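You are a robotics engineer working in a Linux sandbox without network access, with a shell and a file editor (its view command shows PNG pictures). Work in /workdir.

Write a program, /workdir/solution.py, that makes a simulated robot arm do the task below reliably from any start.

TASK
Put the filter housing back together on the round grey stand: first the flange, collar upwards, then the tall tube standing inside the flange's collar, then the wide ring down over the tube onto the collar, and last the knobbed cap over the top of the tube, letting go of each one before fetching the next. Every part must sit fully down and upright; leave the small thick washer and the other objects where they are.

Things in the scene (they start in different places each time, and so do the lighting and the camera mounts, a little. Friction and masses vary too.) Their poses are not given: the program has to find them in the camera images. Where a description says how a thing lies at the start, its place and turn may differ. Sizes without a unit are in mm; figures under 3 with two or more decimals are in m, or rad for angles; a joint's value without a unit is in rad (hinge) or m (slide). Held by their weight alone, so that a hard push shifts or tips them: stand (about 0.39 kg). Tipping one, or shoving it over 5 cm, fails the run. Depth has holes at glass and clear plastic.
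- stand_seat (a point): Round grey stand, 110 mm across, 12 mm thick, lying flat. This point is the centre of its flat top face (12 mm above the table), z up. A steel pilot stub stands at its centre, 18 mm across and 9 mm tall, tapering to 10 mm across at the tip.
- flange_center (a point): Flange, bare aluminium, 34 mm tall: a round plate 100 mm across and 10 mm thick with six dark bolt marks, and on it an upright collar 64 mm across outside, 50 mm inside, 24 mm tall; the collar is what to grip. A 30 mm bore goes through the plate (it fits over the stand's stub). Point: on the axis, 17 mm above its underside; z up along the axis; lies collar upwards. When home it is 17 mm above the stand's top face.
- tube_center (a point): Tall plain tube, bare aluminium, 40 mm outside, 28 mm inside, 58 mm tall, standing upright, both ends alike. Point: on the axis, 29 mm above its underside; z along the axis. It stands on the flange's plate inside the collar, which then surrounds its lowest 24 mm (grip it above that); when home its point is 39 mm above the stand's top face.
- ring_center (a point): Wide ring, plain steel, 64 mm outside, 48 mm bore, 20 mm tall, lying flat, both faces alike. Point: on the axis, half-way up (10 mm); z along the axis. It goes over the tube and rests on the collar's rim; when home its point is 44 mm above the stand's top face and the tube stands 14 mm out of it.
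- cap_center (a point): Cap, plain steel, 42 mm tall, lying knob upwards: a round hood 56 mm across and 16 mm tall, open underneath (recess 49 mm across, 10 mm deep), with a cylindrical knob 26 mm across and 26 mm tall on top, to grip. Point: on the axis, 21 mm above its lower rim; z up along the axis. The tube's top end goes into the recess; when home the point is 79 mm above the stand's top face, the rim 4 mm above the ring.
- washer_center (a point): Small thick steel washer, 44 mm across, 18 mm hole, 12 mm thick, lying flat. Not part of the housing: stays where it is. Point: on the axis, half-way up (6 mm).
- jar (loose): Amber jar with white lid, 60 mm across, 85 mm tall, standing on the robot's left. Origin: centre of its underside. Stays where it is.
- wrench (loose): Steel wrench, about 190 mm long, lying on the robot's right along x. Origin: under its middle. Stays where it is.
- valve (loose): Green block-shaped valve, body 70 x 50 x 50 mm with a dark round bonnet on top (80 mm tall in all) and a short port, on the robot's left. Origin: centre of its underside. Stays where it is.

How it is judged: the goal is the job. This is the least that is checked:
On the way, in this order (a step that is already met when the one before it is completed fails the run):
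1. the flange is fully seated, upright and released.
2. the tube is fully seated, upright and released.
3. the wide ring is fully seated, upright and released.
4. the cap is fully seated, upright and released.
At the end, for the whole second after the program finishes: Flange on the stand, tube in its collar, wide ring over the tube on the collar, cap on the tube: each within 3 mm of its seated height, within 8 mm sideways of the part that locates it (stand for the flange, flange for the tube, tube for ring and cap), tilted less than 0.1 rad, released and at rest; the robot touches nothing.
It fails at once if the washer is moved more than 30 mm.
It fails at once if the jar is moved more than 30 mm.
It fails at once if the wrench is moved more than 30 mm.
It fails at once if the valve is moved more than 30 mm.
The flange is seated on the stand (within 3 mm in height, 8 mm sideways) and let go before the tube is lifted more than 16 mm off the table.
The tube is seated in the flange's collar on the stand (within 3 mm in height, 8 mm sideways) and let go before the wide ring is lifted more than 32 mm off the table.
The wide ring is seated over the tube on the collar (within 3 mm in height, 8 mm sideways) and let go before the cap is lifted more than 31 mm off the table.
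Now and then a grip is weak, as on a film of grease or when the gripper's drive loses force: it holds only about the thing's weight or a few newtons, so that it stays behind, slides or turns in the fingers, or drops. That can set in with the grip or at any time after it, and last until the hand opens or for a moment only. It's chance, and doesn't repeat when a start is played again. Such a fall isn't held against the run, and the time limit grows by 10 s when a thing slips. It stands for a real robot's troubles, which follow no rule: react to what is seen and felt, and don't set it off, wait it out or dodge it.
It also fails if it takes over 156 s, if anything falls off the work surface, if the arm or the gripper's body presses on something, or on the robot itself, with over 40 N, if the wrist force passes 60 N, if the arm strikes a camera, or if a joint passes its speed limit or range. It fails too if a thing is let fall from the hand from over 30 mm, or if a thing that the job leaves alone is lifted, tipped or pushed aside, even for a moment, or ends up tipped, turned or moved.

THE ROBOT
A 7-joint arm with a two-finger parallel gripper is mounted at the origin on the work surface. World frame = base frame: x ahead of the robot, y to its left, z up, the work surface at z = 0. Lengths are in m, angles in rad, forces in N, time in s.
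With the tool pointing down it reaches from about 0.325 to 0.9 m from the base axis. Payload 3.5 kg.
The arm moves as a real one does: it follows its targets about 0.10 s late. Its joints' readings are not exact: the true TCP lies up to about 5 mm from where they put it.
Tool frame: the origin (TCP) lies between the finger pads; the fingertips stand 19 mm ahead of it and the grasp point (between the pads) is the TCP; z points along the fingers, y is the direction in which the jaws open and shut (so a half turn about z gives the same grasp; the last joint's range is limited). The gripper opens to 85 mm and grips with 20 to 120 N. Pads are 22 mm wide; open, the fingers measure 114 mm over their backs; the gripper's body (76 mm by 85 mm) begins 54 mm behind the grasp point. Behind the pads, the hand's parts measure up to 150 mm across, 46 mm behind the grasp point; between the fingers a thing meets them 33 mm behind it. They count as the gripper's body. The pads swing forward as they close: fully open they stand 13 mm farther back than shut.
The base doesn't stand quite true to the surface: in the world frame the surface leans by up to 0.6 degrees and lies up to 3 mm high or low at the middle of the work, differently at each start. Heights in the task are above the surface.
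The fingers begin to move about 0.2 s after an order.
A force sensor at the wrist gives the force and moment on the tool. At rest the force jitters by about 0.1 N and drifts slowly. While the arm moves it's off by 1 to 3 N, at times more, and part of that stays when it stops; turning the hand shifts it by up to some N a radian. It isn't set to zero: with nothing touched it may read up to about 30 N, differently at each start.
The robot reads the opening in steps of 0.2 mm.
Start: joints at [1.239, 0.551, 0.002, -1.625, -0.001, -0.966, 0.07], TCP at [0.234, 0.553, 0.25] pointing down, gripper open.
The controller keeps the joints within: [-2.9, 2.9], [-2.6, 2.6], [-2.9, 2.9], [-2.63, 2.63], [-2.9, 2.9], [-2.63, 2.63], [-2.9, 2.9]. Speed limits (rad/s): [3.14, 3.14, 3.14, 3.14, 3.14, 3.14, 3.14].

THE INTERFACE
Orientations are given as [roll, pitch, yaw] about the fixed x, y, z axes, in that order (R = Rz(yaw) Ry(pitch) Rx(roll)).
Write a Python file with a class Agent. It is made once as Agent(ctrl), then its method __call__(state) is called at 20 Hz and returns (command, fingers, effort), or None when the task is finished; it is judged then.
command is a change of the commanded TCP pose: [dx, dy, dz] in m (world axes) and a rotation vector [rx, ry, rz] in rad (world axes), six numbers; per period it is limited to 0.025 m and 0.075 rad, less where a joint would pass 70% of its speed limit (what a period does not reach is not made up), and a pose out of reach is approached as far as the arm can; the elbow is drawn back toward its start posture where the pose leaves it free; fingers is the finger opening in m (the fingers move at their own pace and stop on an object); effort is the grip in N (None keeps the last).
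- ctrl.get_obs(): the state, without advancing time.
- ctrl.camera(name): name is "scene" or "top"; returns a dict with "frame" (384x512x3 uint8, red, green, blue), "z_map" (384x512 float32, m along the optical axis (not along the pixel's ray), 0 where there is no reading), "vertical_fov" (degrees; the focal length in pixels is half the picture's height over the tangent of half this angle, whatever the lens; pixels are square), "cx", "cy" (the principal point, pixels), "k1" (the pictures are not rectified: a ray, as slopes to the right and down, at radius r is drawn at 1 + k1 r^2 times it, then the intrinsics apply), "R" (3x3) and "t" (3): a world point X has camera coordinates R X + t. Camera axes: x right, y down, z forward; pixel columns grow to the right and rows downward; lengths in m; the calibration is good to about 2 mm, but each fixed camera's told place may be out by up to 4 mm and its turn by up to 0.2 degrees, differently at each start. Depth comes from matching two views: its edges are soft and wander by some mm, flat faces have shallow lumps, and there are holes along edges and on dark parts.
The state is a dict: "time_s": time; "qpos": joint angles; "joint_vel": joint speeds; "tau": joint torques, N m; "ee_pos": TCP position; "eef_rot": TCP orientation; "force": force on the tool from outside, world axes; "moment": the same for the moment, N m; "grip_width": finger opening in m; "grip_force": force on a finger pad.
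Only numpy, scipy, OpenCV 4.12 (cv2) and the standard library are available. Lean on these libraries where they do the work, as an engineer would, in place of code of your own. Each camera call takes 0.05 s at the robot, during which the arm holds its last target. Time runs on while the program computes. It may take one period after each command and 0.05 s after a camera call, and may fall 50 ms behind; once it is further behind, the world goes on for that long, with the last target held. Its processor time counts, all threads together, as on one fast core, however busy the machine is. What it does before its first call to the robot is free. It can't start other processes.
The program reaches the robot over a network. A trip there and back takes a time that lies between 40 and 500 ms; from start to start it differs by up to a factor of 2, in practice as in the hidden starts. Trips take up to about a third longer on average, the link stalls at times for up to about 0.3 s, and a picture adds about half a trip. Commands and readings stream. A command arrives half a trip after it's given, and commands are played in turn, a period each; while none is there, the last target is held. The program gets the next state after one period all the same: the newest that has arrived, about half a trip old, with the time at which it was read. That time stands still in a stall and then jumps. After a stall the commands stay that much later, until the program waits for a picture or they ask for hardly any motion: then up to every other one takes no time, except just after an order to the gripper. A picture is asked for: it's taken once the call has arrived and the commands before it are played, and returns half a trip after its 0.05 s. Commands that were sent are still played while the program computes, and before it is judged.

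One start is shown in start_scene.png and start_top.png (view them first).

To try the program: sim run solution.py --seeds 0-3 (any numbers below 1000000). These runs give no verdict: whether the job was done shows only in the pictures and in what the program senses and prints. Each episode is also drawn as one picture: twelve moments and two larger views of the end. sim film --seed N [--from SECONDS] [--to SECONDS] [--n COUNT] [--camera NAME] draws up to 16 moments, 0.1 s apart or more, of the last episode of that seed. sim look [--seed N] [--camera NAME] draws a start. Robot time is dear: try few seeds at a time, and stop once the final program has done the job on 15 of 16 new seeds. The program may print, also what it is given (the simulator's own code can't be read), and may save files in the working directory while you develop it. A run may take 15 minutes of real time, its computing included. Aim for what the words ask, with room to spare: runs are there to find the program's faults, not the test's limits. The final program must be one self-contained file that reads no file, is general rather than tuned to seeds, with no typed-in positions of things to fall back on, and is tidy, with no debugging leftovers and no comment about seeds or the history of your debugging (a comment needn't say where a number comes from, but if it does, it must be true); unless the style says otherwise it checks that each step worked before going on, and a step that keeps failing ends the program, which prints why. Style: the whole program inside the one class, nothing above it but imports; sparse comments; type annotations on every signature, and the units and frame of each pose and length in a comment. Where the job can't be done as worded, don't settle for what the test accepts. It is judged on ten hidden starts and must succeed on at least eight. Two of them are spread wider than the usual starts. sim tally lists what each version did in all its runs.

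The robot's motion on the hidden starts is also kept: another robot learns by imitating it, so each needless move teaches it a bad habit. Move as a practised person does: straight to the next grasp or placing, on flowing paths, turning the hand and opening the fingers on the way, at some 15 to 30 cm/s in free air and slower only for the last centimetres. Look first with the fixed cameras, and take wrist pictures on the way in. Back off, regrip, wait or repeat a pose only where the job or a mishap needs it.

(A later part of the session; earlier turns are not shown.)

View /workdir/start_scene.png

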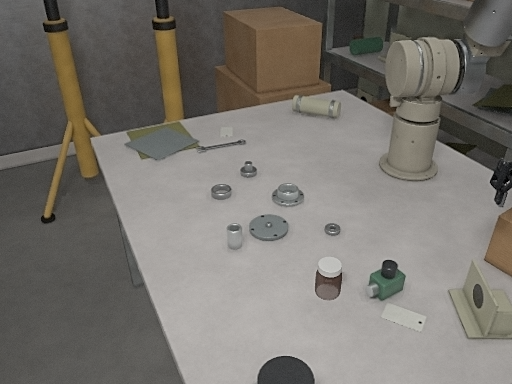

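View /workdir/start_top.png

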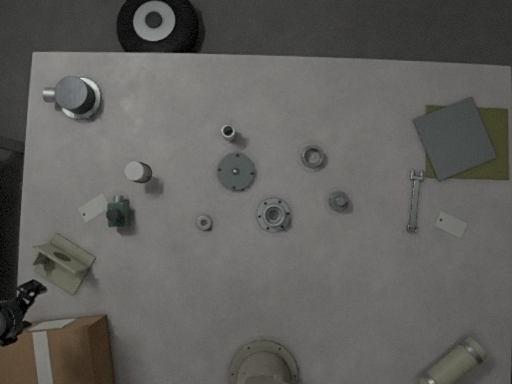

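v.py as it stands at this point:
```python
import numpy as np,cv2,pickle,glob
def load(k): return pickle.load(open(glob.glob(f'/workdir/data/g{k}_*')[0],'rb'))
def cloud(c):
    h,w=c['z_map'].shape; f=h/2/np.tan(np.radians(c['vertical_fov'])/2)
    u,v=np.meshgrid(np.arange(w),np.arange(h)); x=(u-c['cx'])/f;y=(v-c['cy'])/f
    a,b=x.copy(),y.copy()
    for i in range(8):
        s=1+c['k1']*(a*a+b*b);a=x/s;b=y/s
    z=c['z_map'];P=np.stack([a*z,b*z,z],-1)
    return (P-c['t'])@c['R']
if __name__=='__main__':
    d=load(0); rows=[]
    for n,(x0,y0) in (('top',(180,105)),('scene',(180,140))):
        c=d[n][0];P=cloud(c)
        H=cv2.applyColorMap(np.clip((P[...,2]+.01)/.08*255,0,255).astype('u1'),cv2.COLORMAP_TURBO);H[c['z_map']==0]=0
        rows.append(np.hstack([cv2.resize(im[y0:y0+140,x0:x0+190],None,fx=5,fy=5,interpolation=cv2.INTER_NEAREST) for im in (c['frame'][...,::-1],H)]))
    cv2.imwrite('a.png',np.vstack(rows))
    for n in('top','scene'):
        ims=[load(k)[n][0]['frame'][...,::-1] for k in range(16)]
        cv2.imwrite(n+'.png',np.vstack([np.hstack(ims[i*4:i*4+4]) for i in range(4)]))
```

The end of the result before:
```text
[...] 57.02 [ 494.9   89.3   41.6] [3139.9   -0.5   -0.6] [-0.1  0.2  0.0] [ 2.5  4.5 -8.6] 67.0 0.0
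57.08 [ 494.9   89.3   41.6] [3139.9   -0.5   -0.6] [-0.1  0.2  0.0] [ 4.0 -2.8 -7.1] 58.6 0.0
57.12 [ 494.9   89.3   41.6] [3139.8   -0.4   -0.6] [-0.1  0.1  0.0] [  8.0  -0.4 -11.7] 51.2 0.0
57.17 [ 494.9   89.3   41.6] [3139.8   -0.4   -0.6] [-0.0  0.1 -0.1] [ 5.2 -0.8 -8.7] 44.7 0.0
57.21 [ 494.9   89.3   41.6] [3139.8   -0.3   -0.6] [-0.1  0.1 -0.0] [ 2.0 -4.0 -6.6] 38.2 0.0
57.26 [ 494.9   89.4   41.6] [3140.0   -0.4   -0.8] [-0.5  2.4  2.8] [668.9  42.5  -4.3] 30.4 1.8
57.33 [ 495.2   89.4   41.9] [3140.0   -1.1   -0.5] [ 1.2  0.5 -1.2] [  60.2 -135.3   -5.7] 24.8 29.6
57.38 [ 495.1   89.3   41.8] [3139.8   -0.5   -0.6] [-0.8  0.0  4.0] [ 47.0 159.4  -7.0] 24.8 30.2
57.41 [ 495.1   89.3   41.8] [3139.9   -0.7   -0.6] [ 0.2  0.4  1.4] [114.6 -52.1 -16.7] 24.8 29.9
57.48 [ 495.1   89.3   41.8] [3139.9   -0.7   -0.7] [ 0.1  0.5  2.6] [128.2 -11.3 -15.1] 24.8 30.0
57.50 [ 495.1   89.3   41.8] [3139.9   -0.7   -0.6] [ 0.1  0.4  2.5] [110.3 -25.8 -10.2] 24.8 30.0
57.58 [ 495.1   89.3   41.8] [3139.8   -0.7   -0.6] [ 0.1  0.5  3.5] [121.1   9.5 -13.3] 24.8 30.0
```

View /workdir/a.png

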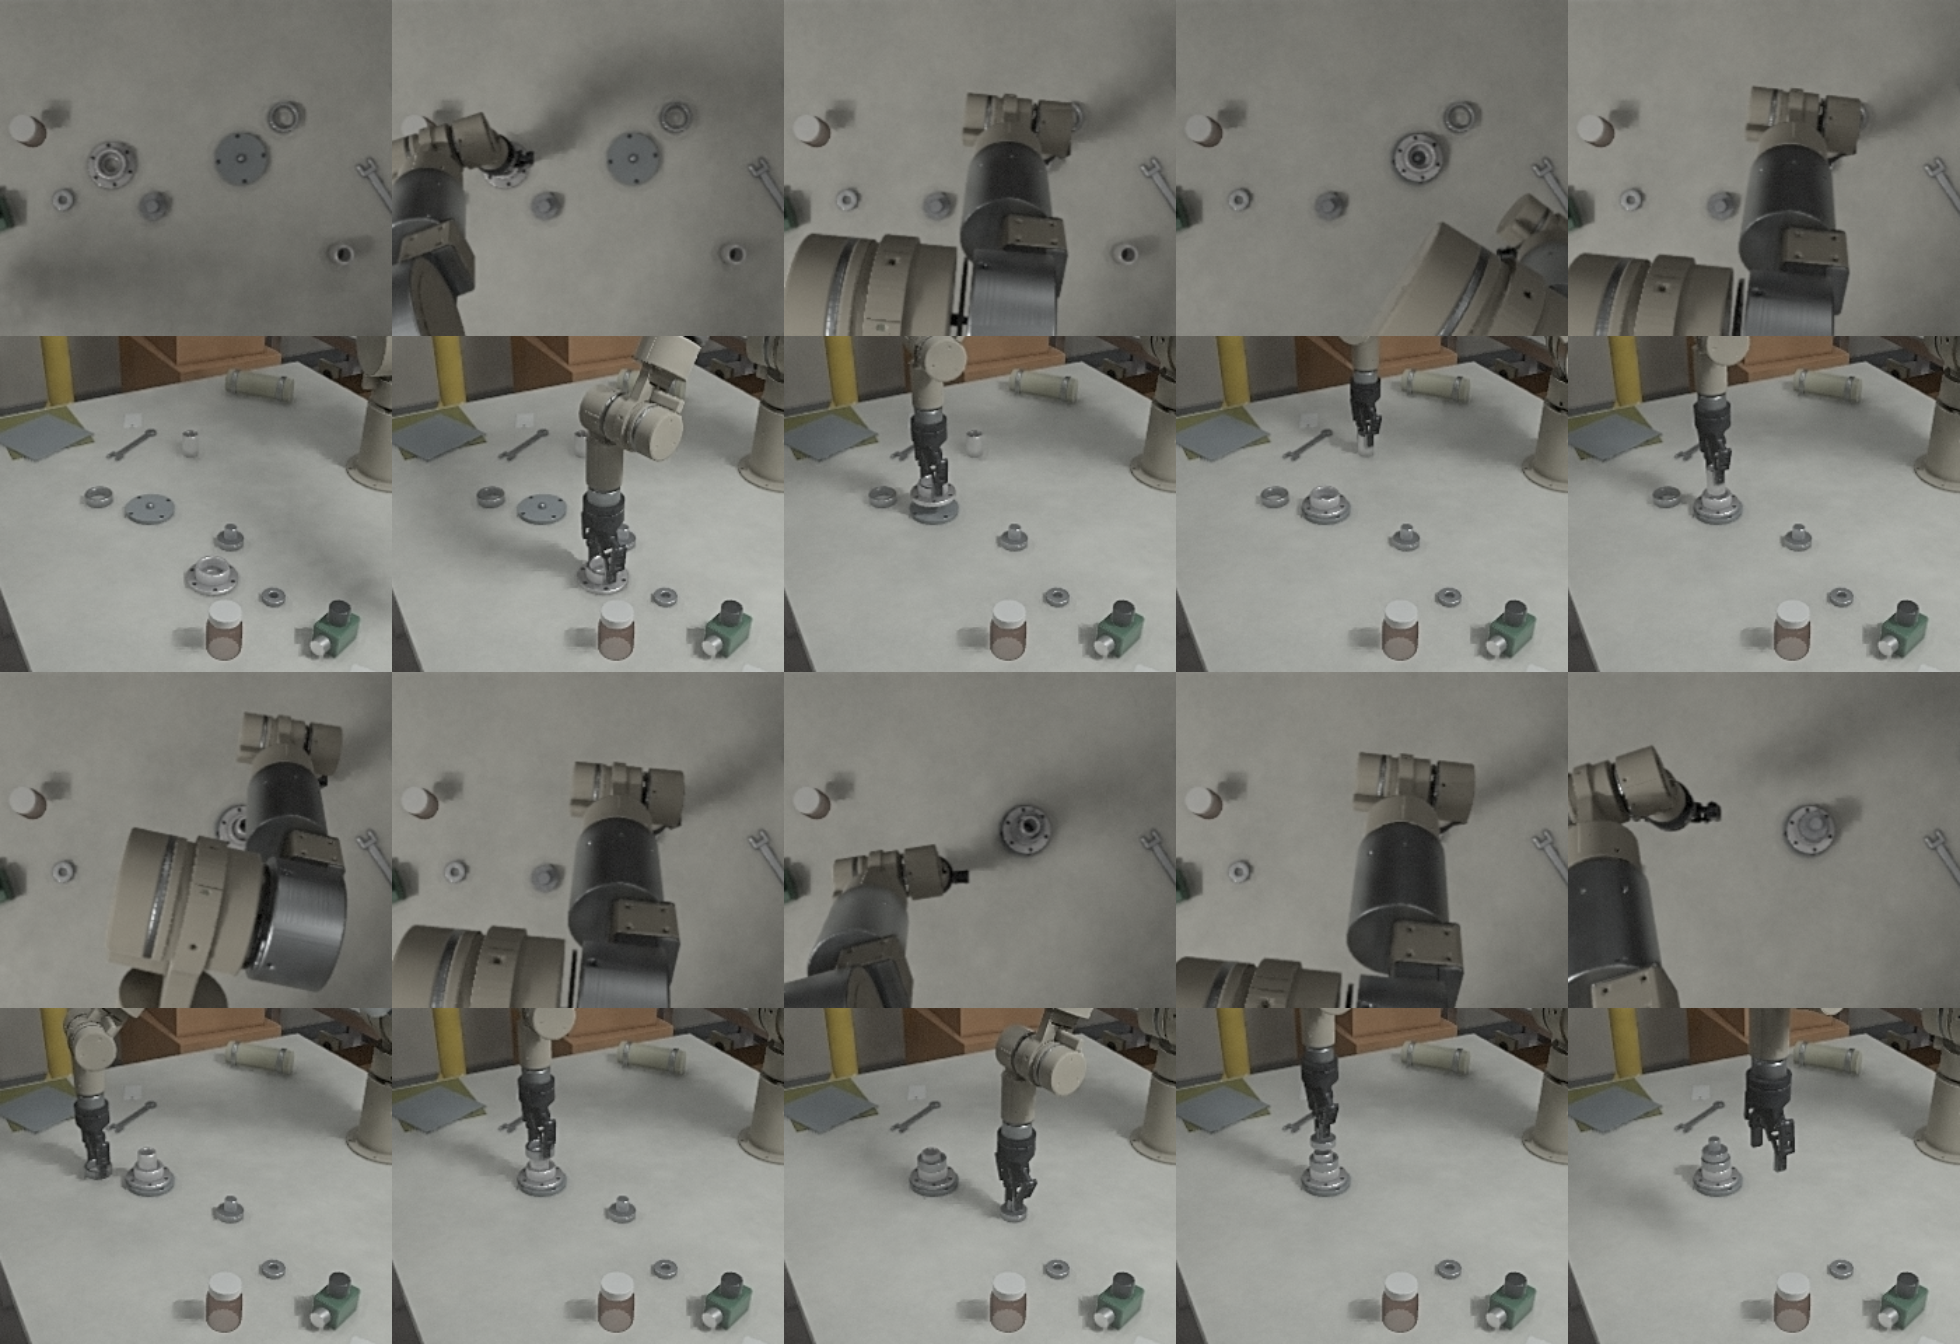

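```bash
cd /workdir; cat > solution.py <<'E'
from typing import Any, Callable, Generator, NamedTuple

import cv2
import numpy as np
from scipy import ndimage, optimize
from scipy.spatial.transform import Rotation


class Agent:
    """Builds the filter housing on its stand: flange, tube, ring, cap.

    Lengths are in m, angles in rad, forces in N. Unless a comment says otherwise, positions are in
    the table frame: the world frame as the top camera sees it, levelled so that the table is z = 0.
    A hand pose is [x, y, z, yaw, pitch] of the TCP; pitch turns the hand about its jaw axis.
    A part pose is [x, y, z, rx, ry]: the centre of its underside and a horizontal rotation vector.
    """

    class Part(NamedTuple):
        solid: tuple  # stacked rings (inner radius, outer radius, bottom, top), m, part frame
        width: float = 0.0  # diameter that is gripped, m
        opening: float = 0.0  # finger opening on the way in, m
        tips: float = 0.0  # fingertips above the part's underside, m
        seat: float = 0.0  # underside above the table when home, m
        rim: float = 0.0  # underside above the table where a misaligned part is stopped, m
        guide: str = ""  # the part that locates it

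    class View(NamedTuple):
        rotation: np.ndarray  # table frame to camera axes
        eye: np.ndarray  # camera position, m, table frame
        lens: np.ndarray  # camera matrix, pixels
        k1: float
        depth: np.ndarray  # m along the optical axis, 0 where there is no reading

    class Mishap(Exception):
        """A step went wrong in a way that a fresh look and another try may put right."""

    PARTS = {
        "stand": Part(((0, 0.055, 0, 0.012), (0, 0.007, 0.012, 0.021))),
        "flange": Part(((0.015, 0.050, 0, 0.010), (0.025, 0.032, 0.010, 0.034)),
                       0.064, 0.085, 0.017, 0.012, 0.021, "stand"),
        "tube": Part(((0.014, 0.020, 0, 0.058),), 0.040, 0.068, 0.033, 0.022, 0.046, "flange"),
        "ring": Part(((0.024, 0.032, 0, 0.020),), 0.064, 0.085, 0.006, 0.046, 0.080, "tube"),
        "cap": Part(((0, 0.028, 0, 0.016), (0, 0.013, 0.016, 0.042)),
                    0.026, 0.054, 0.023, 0.070, 0.080, "tube"),
        "washer": Part(((0.009, 0.022, 0, 0.012),)),
    }
    ORDER = ("flange", "tube", "ring", "cap")
    DT = 0.05
    CELL = 0.003  # height map cell, m
    CORNER = np.array([0.10, -0.66])  # xy of the height map's first cell, m, table frame
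    CELLS = (290, 440)
    MIDDLE = np.array([0.5, 0.0, 0.0])  # the table is levelled about this point, m, world frame
    BLUR = 0.9

    def __init__(self, ctrl: Any) -> None:
        self.ctrl = ctrl
        self.levels: dict[str, tuple[np.ndarray, np.ndarray]] = {}

    # ---- seeing ----

    def _look(self, name: str, frames: int = 1) -> View:
        shots = [self.ctrl.camera(name) for _ in range(frames)]
        cam = shots[0]
        depths = np.array([shot["z_map"] for shot in shots])
        depth = depths.sum(0) / np.maximum((depths > 0).sum(0), 1)
        focal = depth.shape[0] / 2 / np.tan(np.radians(cam["vertical_fov"]) / 2)
        lens = np.array([[focal, 0, cam["cx"]], [0, focal, cam["cy"]], [0, 0, 1]])
        view = self.View(cam["R"], -cam["R"].T @ cam["t"], lens, cam["k1"], depth)
        if name not in self.levels:
            self.levels[name] = self._level(self._cloud(view, 4))
        turn, origin = self.levels[name]
        return view._replace(rotation=view.rotation @ turn, eye=(view.eye - origin) @ turn + self.MIDDLE)

    def _level(self, points: np.ndarray) -> tuple[np.ndarray, np.ndarray]:
        """The table's tilt and its point at MIDDLE, from points in m; all in the world frame."""
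        near = points - self.MIDDLE
        near = near[(np.abs(near) < [0.28, 0.45, 0.02]).all(1)]
        basis = np.c_[near[:, :2], np.ones(len(near))]
        flat = np.ones(len(near), bool)
        for band in (0.008, 0.005, 0.005, 0.005):
            plane = np.linalg.lstsq(basis[flat], near[flat, 2], rcond=None)[0]
            flat = np.abs(near[:, 2] - basis @ plane) < band
        return Rotation.from_rotvec([plane[1], -plane[0], 0]).as_matrix(), self.MIDDLE + [0, 0, plane[2]]

    @staticmethod
    def _rays(view: View, rows: np.ndarray, columns: np.ndarray) -> np.ndarray:
        """Ray of each pixel of a grid, in m per m of depth, in the view's frame."""
        pixels = np.stack(np.meshgrid(columns, rows), -1).astype(np.float32)
        slopes = cv2.undistortPoints(pixels.reshape(-1, 1, 2), view.lens, np.array([view.k1, 0, 0, 0]))
        return np.dstack([slopes.reshape(pixels.shape), np.ones(pixels.shape[:2])]) @ view.rotation

    def _cloud(self, view: View, stride: int) -> np.ndarray:
        """Measured points, m, in the view's frame."""
        rows, columns = (np.arange(0, n, stride) for n in view.depth.shape)
        depth = view.depth[::stride, ::stride]
        return (view.eye + self._rays(view, rows, columns) * depth[..., None])[depth > 0]

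    def _height_map(self, view: View) -> np.ndarray:
        """Height above the table, m, of the highest point seen in each cell."""
        points = self._cloud(view, 1)
        cells = np.round((points[:, :2] - self.CORNER) / self.CELL).astype(int)
        keep = (cells >= 0).all(1) & (cells < self.CELLS).all(1) & (points[:, 2] < 0.2)
        heights = np.full(self.CELLS, -1, np.float32)
        np.maximum.at(heights, tuple(cells[keep].T), points[keep, 2].astype(np.float32))
        seen = (heights > -0.02).astype(np.float32)
        filled = cv2.blur(heights * seen, (3, 3)) / np.maximum(cv2.blur(seen, (3, 3)), 0.01)
        return np.where(seen > 0, heights, filled)

    def _match(self, heights: np.ndarray, name: str) -> np.ndarray:
        """Part pose at which the upright part best matches a height map."""
        solid = self.PARTS[name].solid
        reach = solid[0][1] + 0.008
        half = int(reach / self.CELL) + 2
        radius = np.hypot(*(np.mgrid[-3 * half - 1:3 * half + 2, -3 * half - 1:3 * half + 2] * self.CELL / 3))
        fine = np.max([top * ((radius >= inner) & (radius < outer)) for inner, outer, _, top in solid], 0)
        model = cv2.GaussianBlur(fine, (0, 0), 3)[1::3, 1::3].astype(np.float32)
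        mask = (radius[1::3, 1::3] < reach).astype(np.float32)
        misfit = cv2.matchTemplate(heights, model, cv2.TM_SQDIFF, mask=mask)
        cell = np.array(np.unravel_index(misfit.argmin(), misfit.shape)) + half
        return np.r_[self.CORNER + cell * self.CELL, 0, 0, 0]

    @staticmethod
    def _axes(pose: np.ndarray) -> np.ndarray:
        """Rotation from the part frame to the table frame, for a part pose."""
        return cv2.Rodrigues(np.array([pose[3], pose[4], 0.0]))[0]

    def _render(self, eye: np.ndarray, rays: np.ndarray, name: str, pose: np.ndarray) -> np.ndarray:
        """Height above the table, m, at which each ray meets a part at a part pose; 0 for a miss."""
        axes = self._axes(pose)
        origin = ((eye - pose[:3]) @ axes).astype(np.float32)
        dx, dy, dz = np.moveaxis(rays @ axes.astype(np.float32), -1, 0)
        speed2 = dx * dx + dy * dy + 1e-12
        nearest = -(origin[0] * dx + origin[1] * dy) / speed2
        miss2 = (origin[0] * dy - origin[1] * dx) ** 2 / speed2
        height = np.zeros_like(dx)
        for inner, outer, bottom, top in self.PARTS[name].solid:
            wall, bore = (np.sqrt(np.maximum(r * r - miss2, 0) / speed2) for r in (outer, inner))
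            low, high = ((z - origin[2]) / (dz + 1e-12) for z in (bottom, top))
            enter = np.maximum(nearest - wall, np.minimum(low, high))
            enter = np.where(np.abs(enter - nearest) < bore, nearest + bore, enter)
            hit = enter < np.minimum(nearest + wall, np.maximum(low, high))
            height = np.maximum(height, hit * (float(eye[2]) + enter * rays[..., 2]))
        return height

    def _fit(self, view: View, name: str, pose: np.ndarray, others: dict[str, np.ndarray],
             free: tuple[int, ...] = (0, 1)) -> tuple[np.ndarray, float]:
        """Refines the free entries of a part pose against the depth picture, the other parts given.

        Also returns the misfit, as a share of what it would be without the part; nan if it is hidden.
        """
        solid = self.PARTS[name].solid
        tall = solid[-1][3]
        centre = view.rotation @ (pose[:3] + self._axes(pose)[:, 2] * tall / 2 - view.eye)
        pixel = cv2.projectPoints(centre[None], np.zeros(3), np.zeros(3), view.lens,
                                  np.array([view.k1, 0, 0, 0]))[0].ravel().round().astype(int)
        half = int((np.hypot(solid[0][1], tall / 2) + 0.015) * view.lens[0, 0] / centre[2])
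        columns, rows = (np.arange(p - half, p + half + 1) for p in pixel)
        depth = view.depth.take(rows, 0, mode="clip").take(columns, 1, mode="clip")
        rays = self._rays(view, rows, columns).astype(np.float32)
        measured = view.eye[2] + rays[..., 2] * depth
        fine = cv2.resize(rays, None, fx=2, fy=2)
        behind = np.zeros(fine.shape[:2], np.float32)
        for other, place in others.items():
            if other != name and np.linalg.norm(place[:2] - pose[:2]) < 0.15:
                behind = np.maximum(behind, self._render(view.eye, fine, other, place))

        def soften(heights: np.ndarray) -> np.ndarray:
            return cv2.GaussianBlur(cv2.resize(heights, depth.shape, interpolation=cv2.INTER_AREA), (0, 0), self.BLUR)

        def picture(place: np.ndarray) -> np.ndarray:
            return soften(np.maximum(behind, self._render(view.eye, fine, name, place)))

        def moved(step: np.ndarray) -> np.ndarray:
            place = pose.copy()
            place[list(free)] += step * np.array([0.001, 0.001, 0.001, 0.04, 0.04])[list(free)]
            return place

        without, start = soften(behind), picture(pose)
        shape = start - without > 0.002
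        hidden = ndimage.binary_dilation((depth > 0) & (measured > start.max() + 0.025), iterations=3)
        if (shape & ~hidden).sum() <= 0.75 * shape.sum():
            return pose, np.nan
        usable = (depth > 0) & ~hidden
        around = ndimage.binary_dilation(shape, iterations=3) & usable
        measured = measured - np.median((measured - start)[usable])

        def residual(step: np.ndarray) -> np.ndarray:
            return (picture(moved(step)) - measured)[around] * 1000

        best = optimize.least_squares(
            residual, np.zeros(len(free)), lambda step: optimize.approx_fprime(step - 0.5 * 0, residual, 1.0),
            loss="soft_l1", f_scale=4, xtol=0.03, ftol=0.003, max_nfev=10, x_scale=4)
        left, total = (np.minimum(np.abs(r), 20) ** 2 for r in (best.fun, (without - measured)[around] * 1000))
        return moved(best.x), float(left.sum() / total.sum())
E
cat > t1.py <<'E'
from v import *
import solution,time,sys
np.set_printoptions(precision=2,suppress=True,linewidth=170)
class C:
    def __init__(s,d):s.d=d;s.i={'top':0,'scene':0}
    def camera(s,n):s.i[n]+=1;return s.d[n][(s.i[n]-1)%len(s.d[n])]
if __name__=='__main__':
 cv2.setNumThreads(1)
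 for blur in (.7,.9,1.2,1.5):
  solution.Agent.BLUR=blur;M=[];D=[];T=[];X=[]
  for k in range(16):
    a=solution.Agent(C(load(k)));t=time.process_time();v=a._look('top');H=a._height_map(v);P={}
    for n in('cap','stand','flange','washer','ring','tube'):
        P[n]=a._match(H,n);cv2.circle(H,tuple(np.round((P[n][:2]-a.CORNER)/a.CELL).astype(int)[::-1].tolist()),int(a.PARTS[n].solid[0][1]/a.CELL)+1,0,-1)
    t1=time.process_time();F=[a._fit(v,n,P[n],P) for n in P];T.append((t1-t,time.process_time()-t1));v=a._look('top');F2=[a._fit(v,n,P[n],P) for n in P]
    v=a._look('scene');v2=a._look('scene');Q={n:f[0] for n,f in zip(P,F)}
    sh=a._fit(v,'stand',Q['stand'],Q)[0]-Q['stand'];Q={n:p+sh for n,p in Q.items()}
    S=[a._fit(v,n,Q[n],Q) for n in P];S2=[a._fit(v2,n,Q[n],Q) for n in P]
    M.append([f[1] for f in F+S]);D.append([np.r_[(f[0]-g[0])[:2],(s[0]-s2[0])[:2]]*707 for f,g,s,s2 in zip(F,F2,S,S2)]);x=np.array([(s[0]-f[0])[:2]*1e3 for s,f in zip(S,F)]);X.append(x-np.median(x,0))
  print(blur,np.mean(T,0),'\nmean',np.nanmean(M,0),'\nmax',np.nanmax(M,0),np.isnan(M).sum(0),'\n',np.std(D,0).T,'\n',np.std(X,0).T,np.mean(X,0).T)
E
OMP_NUM_THREADS=1 OPENBLAS_NUM_THREADS=1 python3 t1.py
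```

```text
0.7 [0.11 0.03] 
mean [0.07 0.07 0.09 0.16 0.14 5.32 0.08 0.06 0.06 0.09 0.09 3.24] 
max [ 0.11  0.08  0.12  0.21  0.2  17.58  0.39  0.09  0.1   0.13  0.15 12.09] [0 0 0 0 0 0 0 0 1 0 0 0] 
 [[0.65 0.4  0.36 0.68 0.36 0.37]
 [0.58 0.39 0.39 0.76 0.63 0.5 ]
 [0.59 0.72 0.77 1.39 0.85 0.72]
 [0.89 1.26 0.6  1.45 1.1  1.16]] 
 [[2.26 1.84 1.19 1.41 1.13 1.86]
 [2.28 1.28 1.39 2.24 1.85 1.79]] [[-0.1  -0.14  0.01 -0.11 -0.26  0.64]
 [ 0.37 -0.51  0.33 -0.82  0.13  0.75]]
0.9 [0.1  0.03] 
mean [0.06 0.07 0.08 0.15 0.13 4.94 0.07 0.06 0.05 0.08 0.08 3.06] 
max [ 0.11  0.08  0.11  0.2   0.18 15.81  0.39  0.09  0.09  0.13  0.14 12.04] [0 0 0 0 0 0 0 0 1 0 0 0] 
 [[0.65 0.44 0.4  0.75 0.38 0.31]
 [0.63 0.43 0.36 0.82 0.66 0.63]
 [0.7  0.77 0.81 1.38 0.92 0.83]
 [1.04 1.14 0.77 1.5  1.04 1.83]] 
 [[2.48 2.   1.15 1.51 1.13 1.48]
 [2.24 1.64 1.73 2.09 1.75 2.17]] [[-0.07 -0.02 -0.01 -0.1  -0.39  0.51]
 [ 0.26 -0.6   0.13 -1.03  0.05  0.69]]
1.2 [0.1  0.03] 
mean [0.07 0.07 0.08 0.16 0.14 4.48 0.07 0.06 0.05 0.09 0.08 2.73] 
max [ 0.1   0.08  0.1   0.2   0.18 14.22  0.39  0.09  0.09  0.12  0.12 10.94] [0 0 0 0 0 0 0 0 1 0 0 0] 
 [[0.67 0.49 0.38 0.74 0.31 0.69]
 [0.61 0.47 0.41 0.89 0.72 0.56]
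 [0.61 0.75 0.78 1.29 0.8  0.65]
 [1.04 1.25 0.96 1.59 1.05 1.54]] 
 [[2.44 1.95 1.11 1.52 1.13 1.94]
 [2.28 1.67 1.73 2.4  1.95 2.1 ]] [[-0.21  0.01 -0.17 -0.31 -0.36  1.12]
 [-0.1  -0.74 -0.07 -1.23 -0.01  1.34]]
1.5 [0.1  0.03] 
mean [0.07 0.07 0.1  0.18 0.17 4.1  0.08 0.06 0.06 0.1  0.09 2.43] 
max [ 0.1   0.09  0.11  0.21  0.2  13.22  0.4   0.09  0.08  0.14  0.12  9.75] [0 0 0 0 0 0 0 0 1 0 0 0] 
 [[0.63 0.53 0.39 0.81 0.35 0.53]
 [0.6  0.48 0.31 0.94 0.64 0.5 ]
 [0.68 0.96 0.7  1.68 0.85 1.21]
 [1.05 1.23 0.76 1.59 0.92 2.68]] 
 [[2.25 2.35 1.33 1.62 1.05 1.66]
 [2.36 1.62 1.78 2.61 1.81 1.95]] [[-0.19 -0.   -0.33 -0.29 -0.3   0.8 ]
 [ 0.23 -0.31  0.06 -1.02  0.25  1.14]]
```

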